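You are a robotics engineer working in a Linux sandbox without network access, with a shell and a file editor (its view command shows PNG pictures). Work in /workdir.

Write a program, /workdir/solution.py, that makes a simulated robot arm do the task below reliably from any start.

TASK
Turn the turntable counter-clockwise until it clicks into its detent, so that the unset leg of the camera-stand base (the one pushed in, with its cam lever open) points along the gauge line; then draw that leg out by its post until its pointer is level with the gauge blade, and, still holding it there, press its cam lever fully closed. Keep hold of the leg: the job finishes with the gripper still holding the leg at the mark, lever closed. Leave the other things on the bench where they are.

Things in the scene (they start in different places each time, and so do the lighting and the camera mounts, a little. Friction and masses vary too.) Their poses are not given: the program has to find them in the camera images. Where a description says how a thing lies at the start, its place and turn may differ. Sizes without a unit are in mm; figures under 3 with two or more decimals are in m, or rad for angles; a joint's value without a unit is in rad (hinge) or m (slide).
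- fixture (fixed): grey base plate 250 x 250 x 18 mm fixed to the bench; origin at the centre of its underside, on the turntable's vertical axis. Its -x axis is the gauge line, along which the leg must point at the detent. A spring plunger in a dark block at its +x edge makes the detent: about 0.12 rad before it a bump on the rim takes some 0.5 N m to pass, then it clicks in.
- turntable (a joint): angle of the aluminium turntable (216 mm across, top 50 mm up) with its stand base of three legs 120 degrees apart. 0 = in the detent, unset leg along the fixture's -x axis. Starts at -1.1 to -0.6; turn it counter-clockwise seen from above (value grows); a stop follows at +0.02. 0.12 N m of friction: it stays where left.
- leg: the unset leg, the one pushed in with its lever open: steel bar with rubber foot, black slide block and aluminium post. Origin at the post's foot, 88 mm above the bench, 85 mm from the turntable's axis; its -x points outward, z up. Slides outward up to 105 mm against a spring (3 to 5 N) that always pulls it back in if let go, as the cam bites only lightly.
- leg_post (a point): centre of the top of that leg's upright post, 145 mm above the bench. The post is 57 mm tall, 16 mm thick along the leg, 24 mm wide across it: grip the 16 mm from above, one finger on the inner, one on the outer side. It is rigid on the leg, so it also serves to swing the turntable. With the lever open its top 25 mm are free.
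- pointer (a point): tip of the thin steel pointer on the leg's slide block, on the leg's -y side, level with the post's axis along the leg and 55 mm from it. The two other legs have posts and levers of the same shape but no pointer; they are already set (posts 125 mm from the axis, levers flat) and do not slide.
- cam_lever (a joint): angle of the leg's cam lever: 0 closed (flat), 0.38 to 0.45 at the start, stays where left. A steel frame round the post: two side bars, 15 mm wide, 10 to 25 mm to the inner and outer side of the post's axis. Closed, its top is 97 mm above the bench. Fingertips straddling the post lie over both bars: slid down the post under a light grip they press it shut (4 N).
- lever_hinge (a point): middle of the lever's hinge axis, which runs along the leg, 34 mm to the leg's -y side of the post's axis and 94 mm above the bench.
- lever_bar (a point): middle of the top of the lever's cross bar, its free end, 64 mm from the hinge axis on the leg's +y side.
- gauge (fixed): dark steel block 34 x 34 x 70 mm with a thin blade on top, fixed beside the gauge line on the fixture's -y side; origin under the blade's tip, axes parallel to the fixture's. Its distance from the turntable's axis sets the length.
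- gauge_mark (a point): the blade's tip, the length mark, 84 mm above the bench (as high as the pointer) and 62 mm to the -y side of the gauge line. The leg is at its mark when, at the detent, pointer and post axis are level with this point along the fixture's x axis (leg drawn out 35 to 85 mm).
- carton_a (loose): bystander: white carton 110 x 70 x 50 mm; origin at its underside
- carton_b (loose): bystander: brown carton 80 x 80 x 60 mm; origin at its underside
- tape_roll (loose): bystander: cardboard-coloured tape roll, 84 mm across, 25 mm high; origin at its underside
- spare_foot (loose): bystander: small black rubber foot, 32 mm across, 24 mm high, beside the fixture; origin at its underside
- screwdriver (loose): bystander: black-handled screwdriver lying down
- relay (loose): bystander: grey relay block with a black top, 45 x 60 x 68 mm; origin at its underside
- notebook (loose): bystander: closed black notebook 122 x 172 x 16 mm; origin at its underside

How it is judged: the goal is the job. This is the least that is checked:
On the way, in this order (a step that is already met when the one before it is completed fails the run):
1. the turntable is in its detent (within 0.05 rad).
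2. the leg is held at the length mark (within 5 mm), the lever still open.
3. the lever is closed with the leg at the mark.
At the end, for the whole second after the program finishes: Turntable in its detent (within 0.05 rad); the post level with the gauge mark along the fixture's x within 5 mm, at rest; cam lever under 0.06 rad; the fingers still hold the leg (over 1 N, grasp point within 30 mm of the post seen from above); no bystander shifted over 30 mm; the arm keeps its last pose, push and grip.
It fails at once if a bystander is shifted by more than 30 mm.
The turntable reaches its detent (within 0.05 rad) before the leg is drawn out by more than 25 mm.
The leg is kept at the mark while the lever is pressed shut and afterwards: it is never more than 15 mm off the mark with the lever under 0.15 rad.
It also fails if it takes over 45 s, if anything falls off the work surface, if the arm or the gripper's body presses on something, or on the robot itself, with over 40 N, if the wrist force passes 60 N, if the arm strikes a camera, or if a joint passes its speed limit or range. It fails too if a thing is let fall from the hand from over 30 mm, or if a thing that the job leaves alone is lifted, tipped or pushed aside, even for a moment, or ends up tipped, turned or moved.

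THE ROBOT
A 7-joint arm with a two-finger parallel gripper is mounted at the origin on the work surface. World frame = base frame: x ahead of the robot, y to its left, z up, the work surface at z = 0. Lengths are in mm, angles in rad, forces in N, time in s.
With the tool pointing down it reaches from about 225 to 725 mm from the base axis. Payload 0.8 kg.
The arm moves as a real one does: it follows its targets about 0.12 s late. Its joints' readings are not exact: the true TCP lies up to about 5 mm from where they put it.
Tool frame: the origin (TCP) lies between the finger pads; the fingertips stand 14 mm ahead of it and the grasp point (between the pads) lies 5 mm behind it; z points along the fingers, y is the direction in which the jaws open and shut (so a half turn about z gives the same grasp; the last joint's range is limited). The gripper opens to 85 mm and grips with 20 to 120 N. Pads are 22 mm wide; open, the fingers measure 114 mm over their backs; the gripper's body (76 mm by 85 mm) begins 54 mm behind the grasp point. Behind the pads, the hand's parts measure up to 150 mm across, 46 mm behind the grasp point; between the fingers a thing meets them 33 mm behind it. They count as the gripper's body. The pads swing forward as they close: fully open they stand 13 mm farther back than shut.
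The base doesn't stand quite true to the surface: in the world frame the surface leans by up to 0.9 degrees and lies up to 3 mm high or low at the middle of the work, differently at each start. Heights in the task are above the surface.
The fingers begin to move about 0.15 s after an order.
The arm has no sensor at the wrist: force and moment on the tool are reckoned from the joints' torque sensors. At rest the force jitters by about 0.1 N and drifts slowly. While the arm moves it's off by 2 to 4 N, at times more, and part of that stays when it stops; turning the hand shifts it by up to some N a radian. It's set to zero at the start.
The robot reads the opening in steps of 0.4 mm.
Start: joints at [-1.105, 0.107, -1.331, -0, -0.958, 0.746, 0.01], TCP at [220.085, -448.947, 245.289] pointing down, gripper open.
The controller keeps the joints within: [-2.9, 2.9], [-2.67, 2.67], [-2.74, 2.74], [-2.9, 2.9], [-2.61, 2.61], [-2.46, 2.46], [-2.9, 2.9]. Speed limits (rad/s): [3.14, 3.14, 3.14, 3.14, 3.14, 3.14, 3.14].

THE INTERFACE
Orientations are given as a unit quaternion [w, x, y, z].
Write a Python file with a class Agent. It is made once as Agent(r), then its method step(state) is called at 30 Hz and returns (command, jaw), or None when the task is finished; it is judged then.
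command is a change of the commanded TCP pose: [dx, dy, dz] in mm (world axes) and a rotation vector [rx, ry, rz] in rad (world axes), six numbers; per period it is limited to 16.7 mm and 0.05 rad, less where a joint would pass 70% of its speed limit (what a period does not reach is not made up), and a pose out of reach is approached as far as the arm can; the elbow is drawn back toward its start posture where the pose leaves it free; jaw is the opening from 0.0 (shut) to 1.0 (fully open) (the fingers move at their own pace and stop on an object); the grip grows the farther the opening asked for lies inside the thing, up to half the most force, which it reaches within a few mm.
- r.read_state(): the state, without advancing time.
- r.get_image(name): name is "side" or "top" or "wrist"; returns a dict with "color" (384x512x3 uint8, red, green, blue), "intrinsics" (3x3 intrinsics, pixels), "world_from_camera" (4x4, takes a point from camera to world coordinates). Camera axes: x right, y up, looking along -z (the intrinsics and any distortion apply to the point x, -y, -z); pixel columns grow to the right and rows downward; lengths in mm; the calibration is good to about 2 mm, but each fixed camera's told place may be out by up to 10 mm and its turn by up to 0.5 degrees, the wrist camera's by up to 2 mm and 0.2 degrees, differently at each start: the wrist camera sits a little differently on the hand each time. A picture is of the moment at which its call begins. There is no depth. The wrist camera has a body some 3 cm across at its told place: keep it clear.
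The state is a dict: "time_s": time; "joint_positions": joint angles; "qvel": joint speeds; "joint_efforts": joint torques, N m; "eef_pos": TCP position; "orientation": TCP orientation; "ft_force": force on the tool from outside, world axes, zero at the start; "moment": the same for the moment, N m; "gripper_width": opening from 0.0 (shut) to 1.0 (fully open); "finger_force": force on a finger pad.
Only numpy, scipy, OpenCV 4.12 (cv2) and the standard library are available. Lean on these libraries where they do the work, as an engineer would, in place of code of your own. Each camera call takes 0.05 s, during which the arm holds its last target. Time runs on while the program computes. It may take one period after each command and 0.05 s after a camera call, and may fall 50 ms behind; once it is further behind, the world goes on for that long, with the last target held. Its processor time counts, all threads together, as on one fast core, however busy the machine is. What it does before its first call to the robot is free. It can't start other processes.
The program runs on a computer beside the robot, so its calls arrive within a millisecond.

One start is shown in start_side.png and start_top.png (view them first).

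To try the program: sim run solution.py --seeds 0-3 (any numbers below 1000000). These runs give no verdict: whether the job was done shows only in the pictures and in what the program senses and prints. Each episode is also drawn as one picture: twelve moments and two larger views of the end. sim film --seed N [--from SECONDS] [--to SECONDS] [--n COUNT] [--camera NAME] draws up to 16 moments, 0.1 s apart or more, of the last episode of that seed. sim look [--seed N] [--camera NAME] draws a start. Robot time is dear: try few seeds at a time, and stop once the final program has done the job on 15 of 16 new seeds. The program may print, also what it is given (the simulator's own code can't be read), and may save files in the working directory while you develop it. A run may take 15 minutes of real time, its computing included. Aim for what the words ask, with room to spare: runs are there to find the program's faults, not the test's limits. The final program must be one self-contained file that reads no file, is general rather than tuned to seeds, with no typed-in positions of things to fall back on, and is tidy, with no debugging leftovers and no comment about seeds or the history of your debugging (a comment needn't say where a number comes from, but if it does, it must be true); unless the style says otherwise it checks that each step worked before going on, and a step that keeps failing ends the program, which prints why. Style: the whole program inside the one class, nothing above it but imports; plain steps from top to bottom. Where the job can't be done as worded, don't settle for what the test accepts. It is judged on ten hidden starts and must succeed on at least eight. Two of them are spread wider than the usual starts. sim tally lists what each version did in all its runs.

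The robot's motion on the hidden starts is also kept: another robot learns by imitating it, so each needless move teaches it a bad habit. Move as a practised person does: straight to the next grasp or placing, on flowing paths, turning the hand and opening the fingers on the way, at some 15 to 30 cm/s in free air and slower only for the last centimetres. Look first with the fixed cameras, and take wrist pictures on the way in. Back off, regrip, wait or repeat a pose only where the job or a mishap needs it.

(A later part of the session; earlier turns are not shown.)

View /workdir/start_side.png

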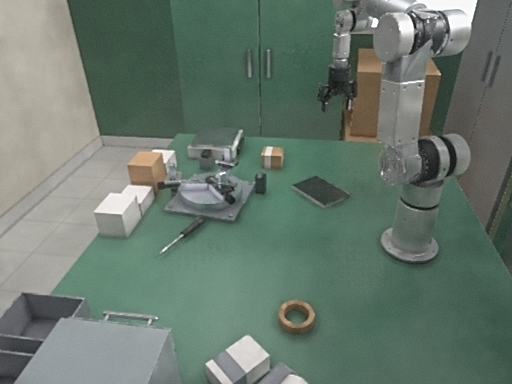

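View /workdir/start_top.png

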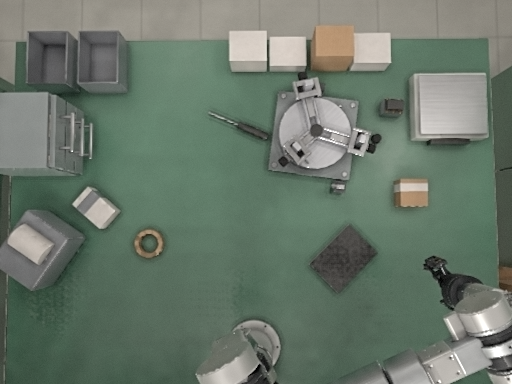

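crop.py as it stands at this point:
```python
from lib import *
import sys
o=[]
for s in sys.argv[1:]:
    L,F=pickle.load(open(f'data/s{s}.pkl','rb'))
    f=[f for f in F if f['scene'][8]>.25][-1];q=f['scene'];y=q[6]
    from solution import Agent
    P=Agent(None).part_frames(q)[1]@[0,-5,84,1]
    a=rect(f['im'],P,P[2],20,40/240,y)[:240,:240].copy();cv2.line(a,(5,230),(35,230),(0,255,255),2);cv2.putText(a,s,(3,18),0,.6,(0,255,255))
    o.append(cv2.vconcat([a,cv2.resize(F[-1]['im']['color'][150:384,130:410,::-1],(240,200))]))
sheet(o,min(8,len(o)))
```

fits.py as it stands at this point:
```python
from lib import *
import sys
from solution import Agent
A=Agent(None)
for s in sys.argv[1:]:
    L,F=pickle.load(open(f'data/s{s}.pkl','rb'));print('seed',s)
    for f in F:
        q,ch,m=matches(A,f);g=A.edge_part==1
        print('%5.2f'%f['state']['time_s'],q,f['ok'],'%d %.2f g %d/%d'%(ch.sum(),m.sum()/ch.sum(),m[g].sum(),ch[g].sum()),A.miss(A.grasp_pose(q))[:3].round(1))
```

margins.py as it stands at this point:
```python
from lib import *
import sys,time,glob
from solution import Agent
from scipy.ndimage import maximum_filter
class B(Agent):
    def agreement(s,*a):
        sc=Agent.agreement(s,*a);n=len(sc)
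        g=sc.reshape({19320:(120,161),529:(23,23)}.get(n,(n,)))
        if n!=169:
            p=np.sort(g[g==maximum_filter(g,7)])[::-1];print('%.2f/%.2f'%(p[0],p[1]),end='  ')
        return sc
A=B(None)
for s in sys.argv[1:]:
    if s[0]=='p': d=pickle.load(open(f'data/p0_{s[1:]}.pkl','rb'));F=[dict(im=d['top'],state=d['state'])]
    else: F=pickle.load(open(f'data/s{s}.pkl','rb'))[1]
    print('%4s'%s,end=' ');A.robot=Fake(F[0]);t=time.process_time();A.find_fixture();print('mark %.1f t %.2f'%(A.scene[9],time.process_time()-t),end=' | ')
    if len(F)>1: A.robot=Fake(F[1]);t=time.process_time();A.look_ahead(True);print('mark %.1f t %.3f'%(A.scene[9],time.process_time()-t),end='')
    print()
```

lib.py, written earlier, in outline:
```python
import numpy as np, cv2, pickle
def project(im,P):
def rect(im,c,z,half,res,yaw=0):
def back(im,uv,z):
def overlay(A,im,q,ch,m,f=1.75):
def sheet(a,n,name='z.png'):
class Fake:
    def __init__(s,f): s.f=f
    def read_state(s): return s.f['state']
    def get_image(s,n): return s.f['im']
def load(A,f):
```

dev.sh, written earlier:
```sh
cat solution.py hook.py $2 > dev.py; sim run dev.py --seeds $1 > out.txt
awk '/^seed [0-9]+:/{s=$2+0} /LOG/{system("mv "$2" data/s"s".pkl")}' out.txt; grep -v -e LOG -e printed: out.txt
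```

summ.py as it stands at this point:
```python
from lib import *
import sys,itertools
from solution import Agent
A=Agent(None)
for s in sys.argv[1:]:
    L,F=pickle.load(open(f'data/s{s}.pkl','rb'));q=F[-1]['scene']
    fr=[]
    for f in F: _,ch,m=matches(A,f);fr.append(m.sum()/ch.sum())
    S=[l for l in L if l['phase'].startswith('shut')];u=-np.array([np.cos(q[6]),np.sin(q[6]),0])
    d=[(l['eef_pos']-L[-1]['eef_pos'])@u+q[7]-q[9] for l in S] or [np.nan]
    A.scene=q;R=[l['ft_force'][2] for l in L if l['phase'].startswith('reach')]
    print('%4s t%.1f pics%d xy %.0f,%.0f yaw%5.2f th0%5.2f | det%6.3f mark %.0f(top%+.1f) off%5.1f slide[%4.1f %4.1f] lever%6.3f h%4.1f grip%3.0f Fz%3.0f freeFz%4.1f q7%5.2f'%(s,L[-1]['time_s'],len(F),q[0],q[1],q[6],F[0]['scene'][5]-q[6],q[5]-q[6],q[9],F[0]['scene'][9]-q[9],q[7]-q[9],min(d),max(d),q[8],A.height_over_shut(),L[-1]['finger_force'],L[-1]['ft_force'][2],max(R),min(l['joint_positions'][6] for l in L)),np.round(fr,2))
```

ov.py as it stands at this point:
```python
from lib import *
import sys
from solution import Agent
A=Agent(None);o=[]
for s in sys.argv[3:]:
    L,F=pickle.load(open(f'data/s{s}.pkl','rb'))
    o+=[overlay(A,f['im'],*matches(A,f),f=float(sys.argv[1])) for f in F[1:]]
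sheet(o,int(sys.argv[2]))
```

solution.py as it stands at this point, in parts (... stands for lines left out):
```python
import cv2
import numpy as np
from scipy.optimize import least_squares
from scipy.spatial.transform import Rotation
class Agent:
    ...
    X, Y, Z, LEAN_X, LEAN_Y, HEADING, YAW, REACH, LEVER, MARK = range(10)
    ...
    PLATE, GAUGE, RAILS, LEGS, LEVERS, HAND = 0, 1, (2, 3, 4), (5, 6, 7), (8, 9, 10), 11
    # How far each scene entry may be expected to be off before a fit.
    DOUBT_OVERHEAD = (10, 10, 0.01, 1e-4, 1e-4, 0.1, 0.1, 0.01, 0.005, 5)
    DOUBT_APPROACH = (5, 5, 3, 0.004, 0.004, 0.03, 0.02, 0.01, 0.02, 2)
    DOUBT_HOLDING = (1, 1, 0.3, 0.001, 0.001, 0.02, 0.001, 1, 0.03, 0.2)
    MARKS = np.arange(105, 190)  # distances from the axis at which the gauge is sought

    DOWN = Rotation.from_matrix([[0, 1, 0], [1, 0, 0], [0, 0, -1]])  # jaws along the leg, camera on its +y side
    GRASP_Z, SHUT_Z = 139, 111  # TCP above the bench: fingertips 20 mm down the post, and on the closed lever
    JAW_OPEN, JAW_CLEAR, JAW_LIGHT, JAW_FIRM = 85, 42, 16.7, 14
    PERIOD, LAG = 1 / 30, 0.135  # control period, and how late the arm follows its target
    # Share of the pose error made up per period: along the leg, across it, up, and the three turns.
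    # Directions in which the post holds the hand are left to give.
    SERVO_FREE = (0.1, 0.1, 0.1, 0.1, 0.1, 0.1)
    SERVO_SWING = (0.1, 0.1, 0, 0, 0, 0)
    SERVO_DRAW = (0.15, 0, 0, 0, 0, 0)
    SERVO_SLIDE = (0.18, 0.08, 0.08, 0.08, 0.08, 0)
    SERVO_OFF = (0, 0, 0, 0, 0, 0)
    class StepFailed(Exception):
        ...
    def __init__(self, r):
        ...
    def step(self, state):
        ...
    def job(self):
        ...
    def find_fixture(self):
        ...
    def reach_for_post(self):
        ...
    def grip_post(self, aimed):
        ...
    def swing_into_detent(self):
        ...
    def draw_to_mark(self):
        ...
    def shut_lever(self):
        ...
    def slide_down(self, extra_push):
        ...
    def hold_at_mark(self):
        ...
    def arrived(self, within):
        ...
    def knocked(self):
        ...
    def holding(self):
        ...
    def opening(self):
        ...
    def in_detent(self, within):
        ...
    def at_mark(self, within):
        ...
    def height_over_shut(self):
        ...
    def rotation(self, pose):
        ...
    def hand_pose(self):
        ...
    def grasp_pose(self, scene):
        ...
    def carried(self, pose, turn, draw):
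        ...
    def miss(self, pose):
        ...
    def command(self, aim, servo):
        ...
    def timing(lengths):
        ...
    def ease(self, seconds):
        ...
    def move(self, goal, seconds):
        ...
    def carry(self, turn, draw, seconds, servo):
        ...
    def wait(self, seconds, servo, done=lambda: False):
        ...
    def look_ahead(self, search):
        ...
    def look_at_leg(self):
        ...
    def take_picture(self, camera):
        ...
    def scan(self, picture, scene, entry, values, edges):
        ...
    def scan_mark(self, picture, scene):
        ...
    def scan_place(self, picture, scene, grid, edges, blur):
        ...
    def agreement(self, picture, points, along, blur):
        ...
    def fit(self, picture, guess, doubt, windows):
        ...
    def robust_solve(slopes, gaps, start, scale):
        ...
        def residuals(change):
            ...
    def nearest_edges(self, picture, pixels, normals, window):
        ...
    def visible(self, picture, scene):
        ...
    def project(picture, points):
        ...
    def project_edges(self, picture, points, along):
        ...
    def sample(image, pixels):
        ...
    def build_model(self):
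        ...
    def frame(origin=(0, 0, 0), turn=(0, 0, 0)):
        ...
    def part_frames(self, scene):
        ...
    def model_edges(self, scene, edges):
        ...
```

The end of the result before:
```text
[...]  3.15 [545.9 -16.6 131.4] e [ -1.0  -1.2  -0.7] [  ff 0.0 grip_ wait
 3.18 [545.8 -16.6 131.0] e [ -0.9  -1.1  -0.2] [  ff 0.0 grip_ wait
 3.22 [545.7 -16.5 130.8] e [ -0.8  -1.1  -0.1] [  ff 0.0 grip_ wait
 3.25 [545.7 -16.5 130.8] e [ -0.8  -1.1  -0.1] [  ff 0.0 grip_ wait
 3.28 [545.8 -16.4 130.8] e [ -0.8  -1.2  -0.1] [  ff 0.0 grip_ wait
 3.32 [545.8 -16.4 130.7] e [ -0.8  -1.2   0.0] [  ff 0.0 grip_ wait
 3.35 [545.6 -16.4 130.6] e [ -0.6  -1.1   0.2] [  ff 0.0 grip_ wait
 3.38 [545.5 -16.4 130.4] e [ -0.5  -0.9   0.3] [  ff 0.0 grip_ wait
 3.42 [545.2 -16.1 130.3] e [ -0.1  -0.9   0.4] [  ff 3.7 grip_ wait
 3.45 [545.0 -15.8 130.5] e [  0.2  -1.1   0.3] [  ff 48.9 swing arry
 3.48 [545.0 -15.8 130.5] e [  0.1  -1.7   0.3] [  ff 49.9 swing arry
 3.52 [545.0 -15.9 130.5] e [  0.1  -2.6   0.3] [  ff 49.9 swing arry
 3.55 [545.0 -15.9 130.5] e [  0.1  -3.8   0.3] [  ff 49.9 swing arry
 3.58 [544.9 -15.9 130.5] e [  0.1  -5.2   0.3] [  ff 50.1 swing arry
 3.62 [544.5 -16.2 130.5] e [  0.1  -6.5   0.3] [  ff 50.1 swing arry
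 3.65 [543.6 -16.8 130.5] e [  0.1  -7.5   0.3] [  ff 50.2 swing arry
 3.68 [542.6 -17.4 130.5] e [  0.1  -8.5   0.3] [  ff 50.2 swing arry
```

```bash
cd /workdir; sed -i 's/= 139, 111  # TCP above the bench: fingertips 20 mm/= 140, 111  # TCP above the bench: fingertips 19 mm/' solution.py; md5sum solution.py; awk 'length>120' solution.py
python3 - <<'E'
s=open('summ.py').read()
s=s.replace("_,ch,m=matches(A,f);fr.append(m.sum()/ch.sum())","_,ch,m=matches(A,f);P,T=A.model_edges(f['scene'],ch);fr.append(A.agreement(load(A,f),P[None],T,.5)[0])").replace("np.round(fr,2))","'minfit %.2f'%min(fr))")
open('summ.py','w').write(s)
E
bash dev.sh 100-107 | grep -v drawn; python3 summ.py {100..107}; python3 crop.py {100..107}
```

View /workdir/z.png

```text
a4f3dbf3bd69f04f9ec5d276fb9c595c  solution.py
seed 100: ran (9.14 s, 0.23 s of it while the program computed)
  peaks (forces smoothed over 0.04 s; joint_speed as a share of its limit): {'wrist_N': 14.59, 'joint_speed': 0.37}
seed 101: ran (9.07 s, 0.28 s of it while the program computed)
  peaks (forces smoothed over 0.04 s; joint_speed as a share of its limit): {'wrist_N': 17.53, 'joint_speed': 0.37}
seed 102: ran (9.18 s, 0.23 s of it while the program computed)
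  peaks (forces smoothed over 0.04 s; joint_speed as a share of its limit): {'wrist_N': 16.11, 'joint_speed': 0.35}
seed 103: ran (9.3 s, 0.25 s of it while the program computed)
  peaks (forces smoothed over 0.04 s; joint_speed as a share of its limit): {'wrist_N': 15.85, 'joint_speed': 0.41}
seed 104: ran (9.54 s, 0.16 s of it while the program computed)
  peaks (forces smoothed over 0.04 s; joint_speed as a share of its limit): {'wrist_N': 16.07, 'joint_speed': 0.4}
seed 105: ran (9.66 s, 0.17 s of it while the program computed)
  peaks (forces smoothed over 0.04 s; joint_speed as a share of its limit): {'wrist_N': 15.47, 'joint_speed': 0.41}
seed 106: ran (9.24 s, 0.19 s of it while the program computed)
  peaks (forces smoothed over 0.04 s; joint_speed as a share of its limit): {'wrist_N': 17.07, 'joint_speed': 0.44}
seed 107: ran (9.4 s, 0.22 s of it while the program computed)
  peaks (forces smoothed over 0.04 s; joint_speed as a share of its limit): {'wrist_N': 18.03, 'joint_speed': 0.47}
8 run
 100 t7.8 pics10 xy 560,78 yaw-0.35 th0-0.77 | det 0.011 mark 119(top+1.5) off -0.4 slide[-1.9  0.5] lever 0.022 h 0.5 grip 61 Fz 10 freeFz 3.2 q7-0.98 minfit 0.33
 101 t7.7 pics10 xy 567,-124 yaw 0.09 th0-0.63 | det 0.014 mark 155(top+0.2) off  0.3 slide[-1.0  1.2] lever 0.010 h-0.5 grip 59 Fz  9 freeFz 1.6 q7-1.99 minfit 0.53
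 102 t7.8 pics10 xy 572,86 yaw-0.15 th0-0.61 | det 0.016 mark 135(top+0.5) off  0.4 slide[-1.5  2.0] lever 0.011 h 2.3 grip 59 Fz  9 freeFz 2.8 q7-1.24 minfit 0.50
 103 t8.0 pics10 xy 531,60 yaw 0.29 th0-0.76 | det 0.009 mark 126(top+1.7) off  0.8 slide[-0.9  3.3] lever 0.044 h-0.2 grip 60 Fz  6 freeFz 1.3 q7-1.82 minfit 0.47
 104 t8.2 pics10 xy 644,4 yaw-0.29 th0-0.78 | det 0.014 mark 151(top-3.6) off  0.5 slide[-1.6  0.7] lever 0.010 h 0.5 grip 59 Fz  8 freeFz 1.9 q7-1.25 minfit 0.50
 105 t8.3 pics10 xy 599,18 yaw 0.02 th0-0.81 | det 0.000 mark 149(top-1.3) off  0.5 slide[-1.6  1.5] lever 0.006 h 1.1 grip 60 Fz  5 freeFz 1.8 q7-1.57 minfit 0.52
 106 t7.9 pics10 xy 636,-96 yaw-0.02 th0-0.96 | det 0.013 mark 121(top+0.9) off  0.7 slide[-1.0  2.2] lever 0.007 h 0.3 grip 59 Fz 11 freeFz 1.8 q7-1.76 minfit 0.47
 107 t8.1 pics10 xy 626,-37 yaw 0.20 th0-1.03 | det 0.015 mark 145(top-0.8) off  0.8 slide[-1.1  1.8] lever 0.017 h 1.2 grip 59 Fz  9 freeFz 1.7 q7-1.93 minfit 0.47
```

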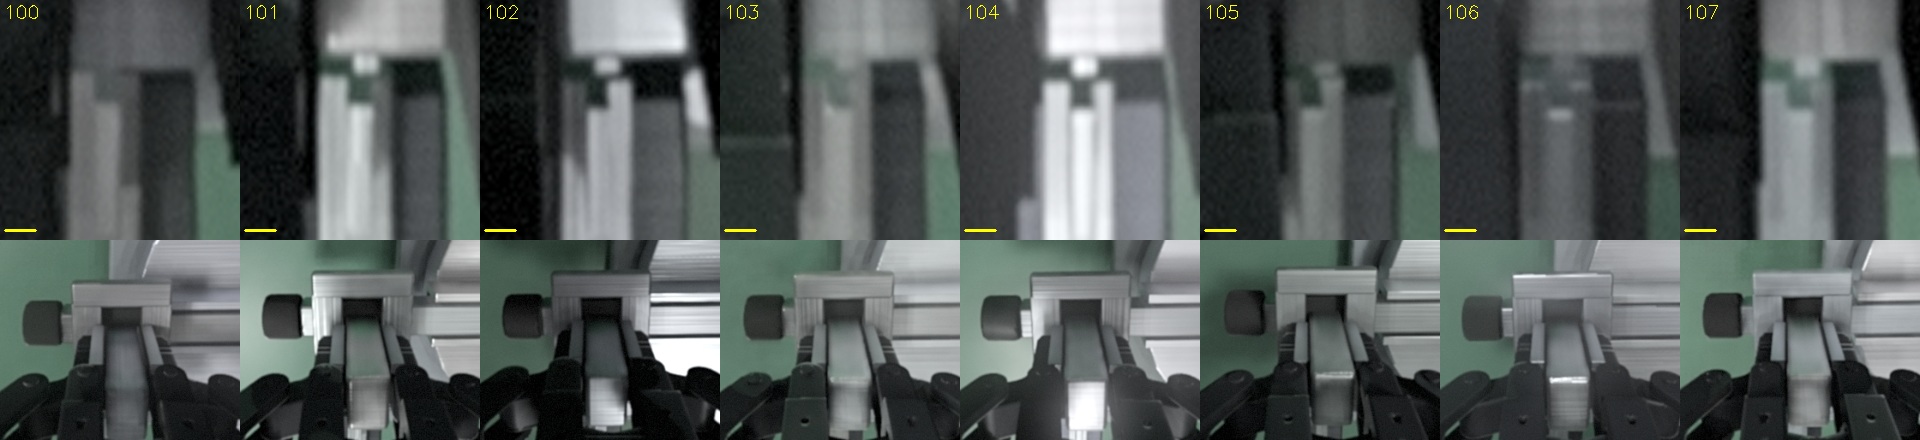

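```bash
cd /workdir; python3 fits.py 100; python3 margins.py {100..107}; python3 ov.py 1 5 100; cp z.png z2.png; bash dev.sh 108-115 | grep -v drawn; python3 summ.py {108..115}; python3 crop.py {108..115}
```

View /workdir/z.png

View /workdir/z2.png

```text
seed 100
 0.00 [558.632  64.343  -0.     -0.      0.     -1.128  -0.369  85.      0.414 120.972] True 853 0.84 g 45/58 [-402.2  525.5 -104.9]
 2.51 [561.269  82.387  -0.39   -0.001  -0.001  -1.115  -0.367  85.      0.4   118.888] True 540 0.44 g 24/51 [-91.7 112.5 -97.2]
 2.51 [561.298  82.488  -0.126  -0.001  -0.001  -1.114  -0.368  85.      0.396 118.464] True 539 0.43 g 24/51 [-91.8 112.6 -97. ]
 2.83 [561.237  81.659  -3.929  -0.005   0.008  -1.112  -0.366  85.001   0.412 118.432] True 582 0.38 g 27/50 [-31.7  40.1 -86.5]
 2.83 [560.907  81.271  -4.608  -0.007   0.01   -1.111  -0.364  85.001   0.412 118.576] True 582 0.38 g 26/50 [-31.6  39.9 -87.3]
 3.04 [561.239  80.411  -6.369  -0.01    0.016  -1.11   -0.357  85.      0.392 119.316] True 537 0.45 g 20/47 [ -3.9   7.1 -62.3]
 3.04 [561.248  80.517  -6.631  -0.01    0.018  -1.112  -0.354  84.999   0.389 119.605] True 540 0.46 g 20/47 [ -3.9   7.5 -62.5]
 5.06 [560.151  77.81   -5.85   -0.009   0.018  -0.376  -0.354  87.428   0.366 119.605] True 266 0.50 g 0/0 [ 0.3 -1.8  1.9]
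 5.81 [560.129  77.817  -5.412  -0.009   0.018  -0.352  -0.354 120.158   0.286 119.493] True 252 0.50 g 5/25 [ 0.3 -2.7  2.5]
 7.79 [559.916  77.775  -5.397  -0.009   0.018  -0.343  -0.354 119.126   0.022 119.493] True 131 0.54 g 0/0 [ 0.6 -5.2 28.5]
 100 0.47/0.15  0.34/0.20  0.54/0.35  0.37/0.21  seed 108: ran (9.17 s, 0.12 s of it while the program computed)
  peaks (forces smoothed over 0.04 s; joint_speed as a share of its limit): {'wrist_N': 15.39, 'joint_speed': 0.43}
seed 109: ran (10.04 s, 0.26 s of it while the program computed)
  peaks (forces smoothed over 0.04 s; joint_speed as a share of its limit): {'wrist_N': 17.79, 'joint_speed': 0.42}
seed 110: ran (9.84 s, 0.19 s of it while the program computed)
  peaks (forces smoothed over 0.04 s; joint_speed as a share of its limit): {'wrist_N': 15.64, 'joint_speed': 0.46}
seed 111: ran (9.37 s, 0.26 s of it while the program computed)
  peaks (forces smoothed over 0.04 s; joint_speed as a share of its limit): {'wrist_N': 16.45, 'joint_speed': 0.46}
seed 112: ran (9.58 s, 0.17 s of it while the program computed)
  peaks (forces smoothed over 0.04 s; joint_speed as a share of its limit): {'wrist_N': 15.13, 'joint_speed': 0.43}
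seed 113: ran (9.94 s, 0.23 s of it while the program computed)
  peaks (forces smoothed over 0.04 s; joint_speed as a share of its limit): {'wrist_N': 16.7, 'joint_speed': 0.47}
seed 114: ran (8.69 s, 0.21 s of it while the program computed)
  peaks (forces smoothed over 0.04 s; joint_speed as a share of its limit): {'wrist_N': 15.12, 'joint_speed': 0.38}
seed 115: ran (9.21 s, 0.19 s of it while the program computed)
  peaks (forces smoothed over 0.04 s; joint_speed as a share of its limit): {'wrist_N': 17.83, 'joint_speed': 0.46}
8 run
 108 t7.8 pics10 xy 640,-70 yaw-0.11 th0-0.89 | det 0.015 mark 158(top-11.5) off  0.3 slide[-1.8  0.9] lever 0.024 h 1.9 grip 59 Fz  6 freeFz 1.1 q7-1.59 minfit 0.51
 109 t8.7 pics10 xy 566,127 yaw-0.13 th0-0.83 | det 0.005 mark 139(top+0.1) off  0.5 slide[-2.3  2.1] lever-0.030 h-0.2 grip 61 Fz 12 freeFz 2.1 q7-1.17 minfit 0.51
 110 t8.5 pics10 xy 663,4 yaw 0.01 th0-1.06 | det 0.015 mark 158(top+9.1) off  0.5 slide[-2.0  1.1] lever 0.025 h 0.5 grip 59 Fz  8 freeFz 2.2 q7-1.61 minfit 0.50
 111 t8.0 pics10 xy 615,-52 yaw 0.13 th0-0.99 | det 0.019 mark 131(top+1.2) off  0.6 slide[-0.8  3.4] lever 0.014 h 0.3 grip 59 Fz 10 freeFz 2.3 q7-1.87 minfit 0.49
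 112 t8.2 pics10 xy 603,-4 yaw-0.38 th0-0.96 | det 0.019 mark 163(top+3.5) off -0.0 slide[-1.8  0.5] lever-0.003 h 1.0 grip 59 Fz  9 freeFz 2.0 q7-1.15 minfit 0.38
 113 t8.6 pics10 xy 608,-45 yaw 0.09 th0-1.09 | det 0.008 mark 146(top+0.8) off  0.2 slide[-1.7  1.9] lever-0.002 h 0.3 grip 59 Fz  7 freeFz 2.3 q7-1.83 minfit 0.44
 114 t7.3 pics10 xy 553,-68 yaw 0.17 th0-0.66 | det 0.014 mark 139(top+0.5) off  0.5 slide[-0.6  2.7] lever 0.001 h 1.4 grip 60 Fz  4 freeFz 1.2 q7-1.96 minfit 0.46
 115 t7.9 pics10 xy 622,-32 yaw 0.26 th0-1.00 | det 0.012 mark 169(top-1.5) off  0.3 slide[-1.4  0.3] lever 0.011 h 3.0 grip 59 Fz  8 freeFz 1.8 q7-2.02 minfit 0.52
Traceback (most recent call last):
  File "/workdir/margins.py", line 16, in <module>
    print('%4s'%s,end=' ');A.robot=Fake(F[0]);t=time.process_time();A.find_fixture();print('mark %.1f t %.2f'%(A.scene[9],time.process_time()-t),end=' | ')
                                                                    ~~~~~~~~~~~~~~^^
  File "/workdir/solution.py", line 82, in find_fixture
    if self.fit(picture, scene, self.DOUBT_OVERHEAD, windows=(2,)):
       ~~~~~~~~^^^^^^^^^^^^^^^^^^^^^^^^^^^^^^^^^^^^^^^^^^^^^^^^^^^
  File "/workdir/solution.py", line 379, in fit
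    if self.agreement(picture, points[None], along, 0.5)[0] < 0.3:
       ~~~~~~~~~~~~~~^^^^^^^^^^^^^^^^^^^^^^^^^^^^^^^^^^^
  File "/workdir/margins.py", line 10, in agreement
    p=np.sort(g[g==maximum_filter(g,7)])[::-1];print('%.2f/%.2f'%(p[0],p[1]),end='  ')
                                                                       ~^^^
IndexError: index 1 is out of bounds for axis 0 with size 1
```

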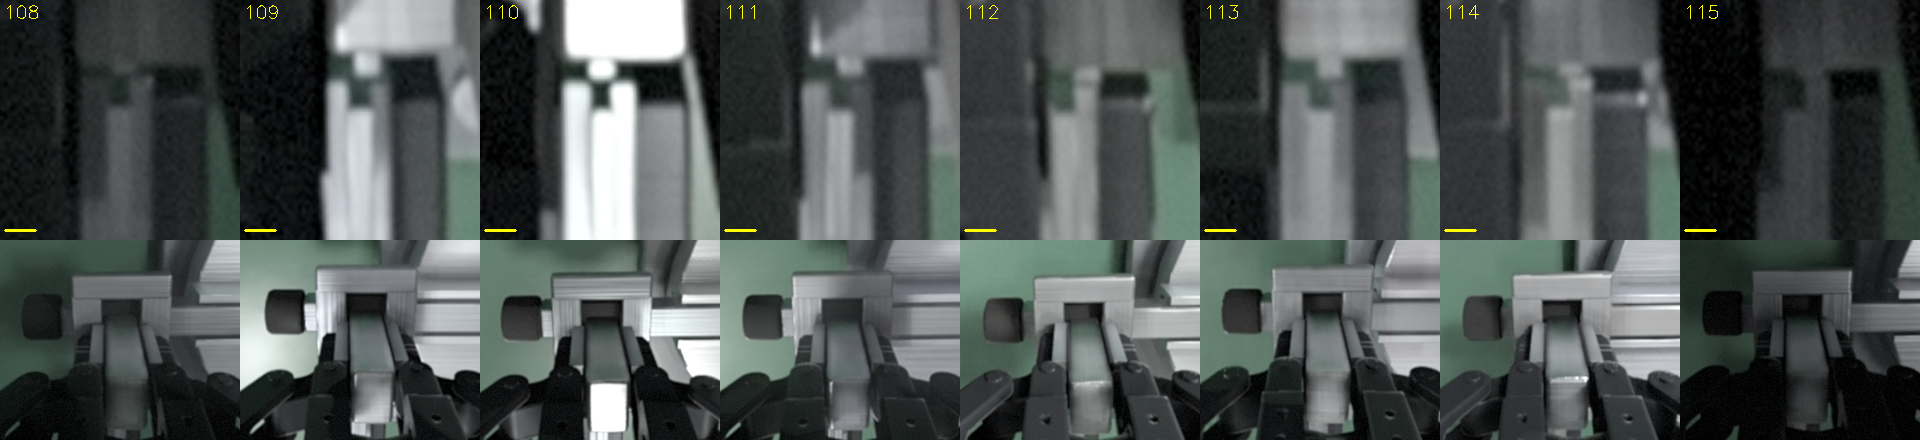

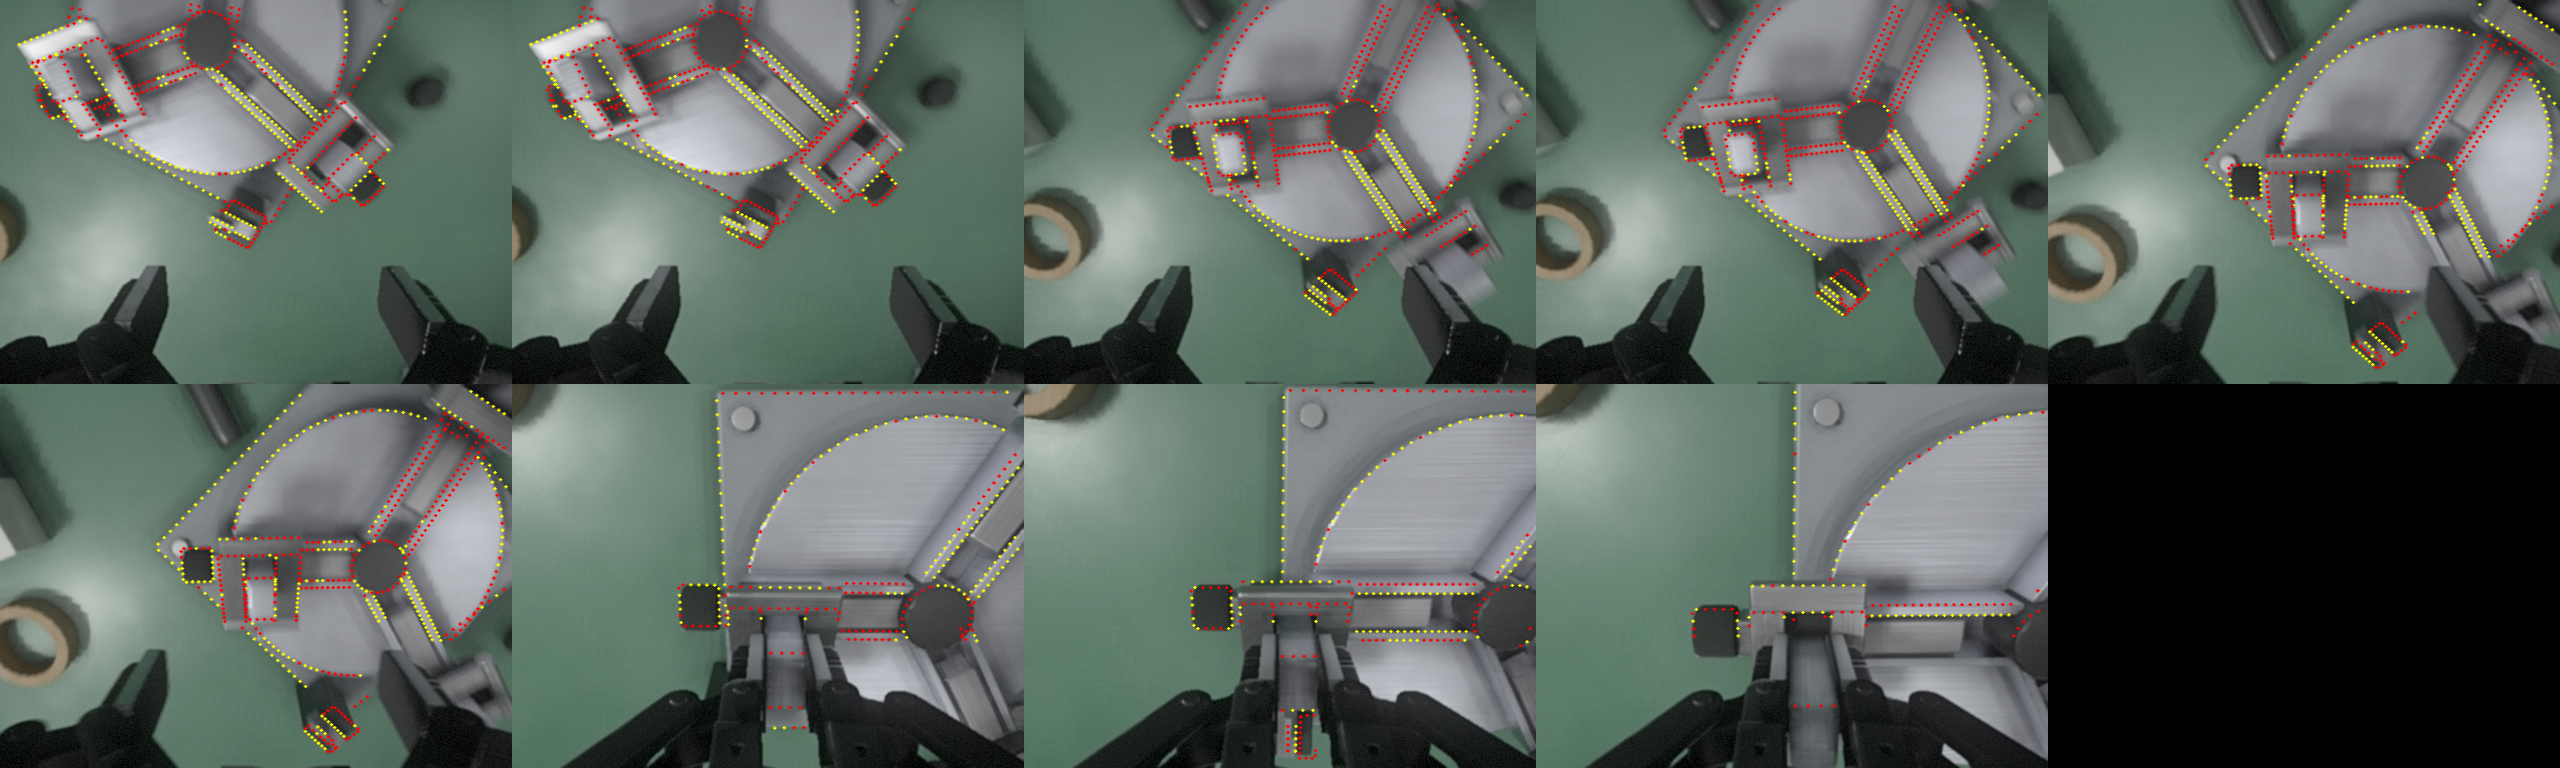

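```bash
cd /workdir; cat > g.py <<'E'
from lib import *
import sys
from solution import Agent
A=Agent(None);o=[]
for s in sys.argv[1:]:
    L,F=pickle.load(open(f'data/s{s}.pkl','rb'));F=list({f['state']['time_s']:f for f in F}.values())
    print(s,[round(f['scene'][9],1) for f in F],[round(f['scene'][6],3) for f in F],'reach',F[5]['scene'][7].round(1),F[6]['scene'][7].round(1))
    for f in [F[i] for i in(1,2,3,5)]:
        px=A.project(f['im'],A.model_edges(f['scene'],A.edge_part==1)[0]);c=px.mean(0);k=5 if f is not F[5] else 3.5
        M=np.array([[k,0,190-k*c[0]],[0,k,160-k*c[1]]]);a=cv2.warpAffine(f['im']['color'][...,::-1],M,(380,320),flags=cv2.INTER_CUBIC)
        for p in px: cv2.circle(a,tuple((M@[*p,1]).round().astype(int)),1,(0,255,255),-1)
        o.append(a)
sheet(o,4)
E
python3 g.py 112 114 105 102 104 | sed 's/np.float64//g'
```

View /workdir/z.png

```text
112 [(166.9), (164.5), (163.5), (163.3), (163.3), (163.3), (163.3)] [(-0.38), (-0.375), (-0.378), (-0.376), (-0.376), (-0.376), (-0.376)] reach 164.1 163.3
114 [(139.4), (138.8), (138.8), (138.5), (138.5), (138.8), (138.8)] [(0.165), (0.171), (0.17), (0.171), (0.171), (0.17), (0.17)] reach 138.5 139.4
105 [(147.7), (149.2), (149.0), (149.0), (149.0), (149.0), (149.0)] [(-0.004), (0.018), (0.019), (0.018), (0.018), (0.018), (0.018)] reach 150.3 149.4
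102 [(135.6), (135.0), (135.2), (134.9), (134.9), (135.1), (135.1)] [(-0.162), (-0.154), (-0.151), (-0.153), (-0.152), (-0.153), (-0.153)] reach 135.3 135.5
104 [(147.7), (151.0), (150.7), (151.2), (151.2), (151.2), (151.3)] [(-0.301), (-0.291), (-0.293), (-0.291), (-0.291), (-0.29), (-0.29)] reach 151.8 151.7
```

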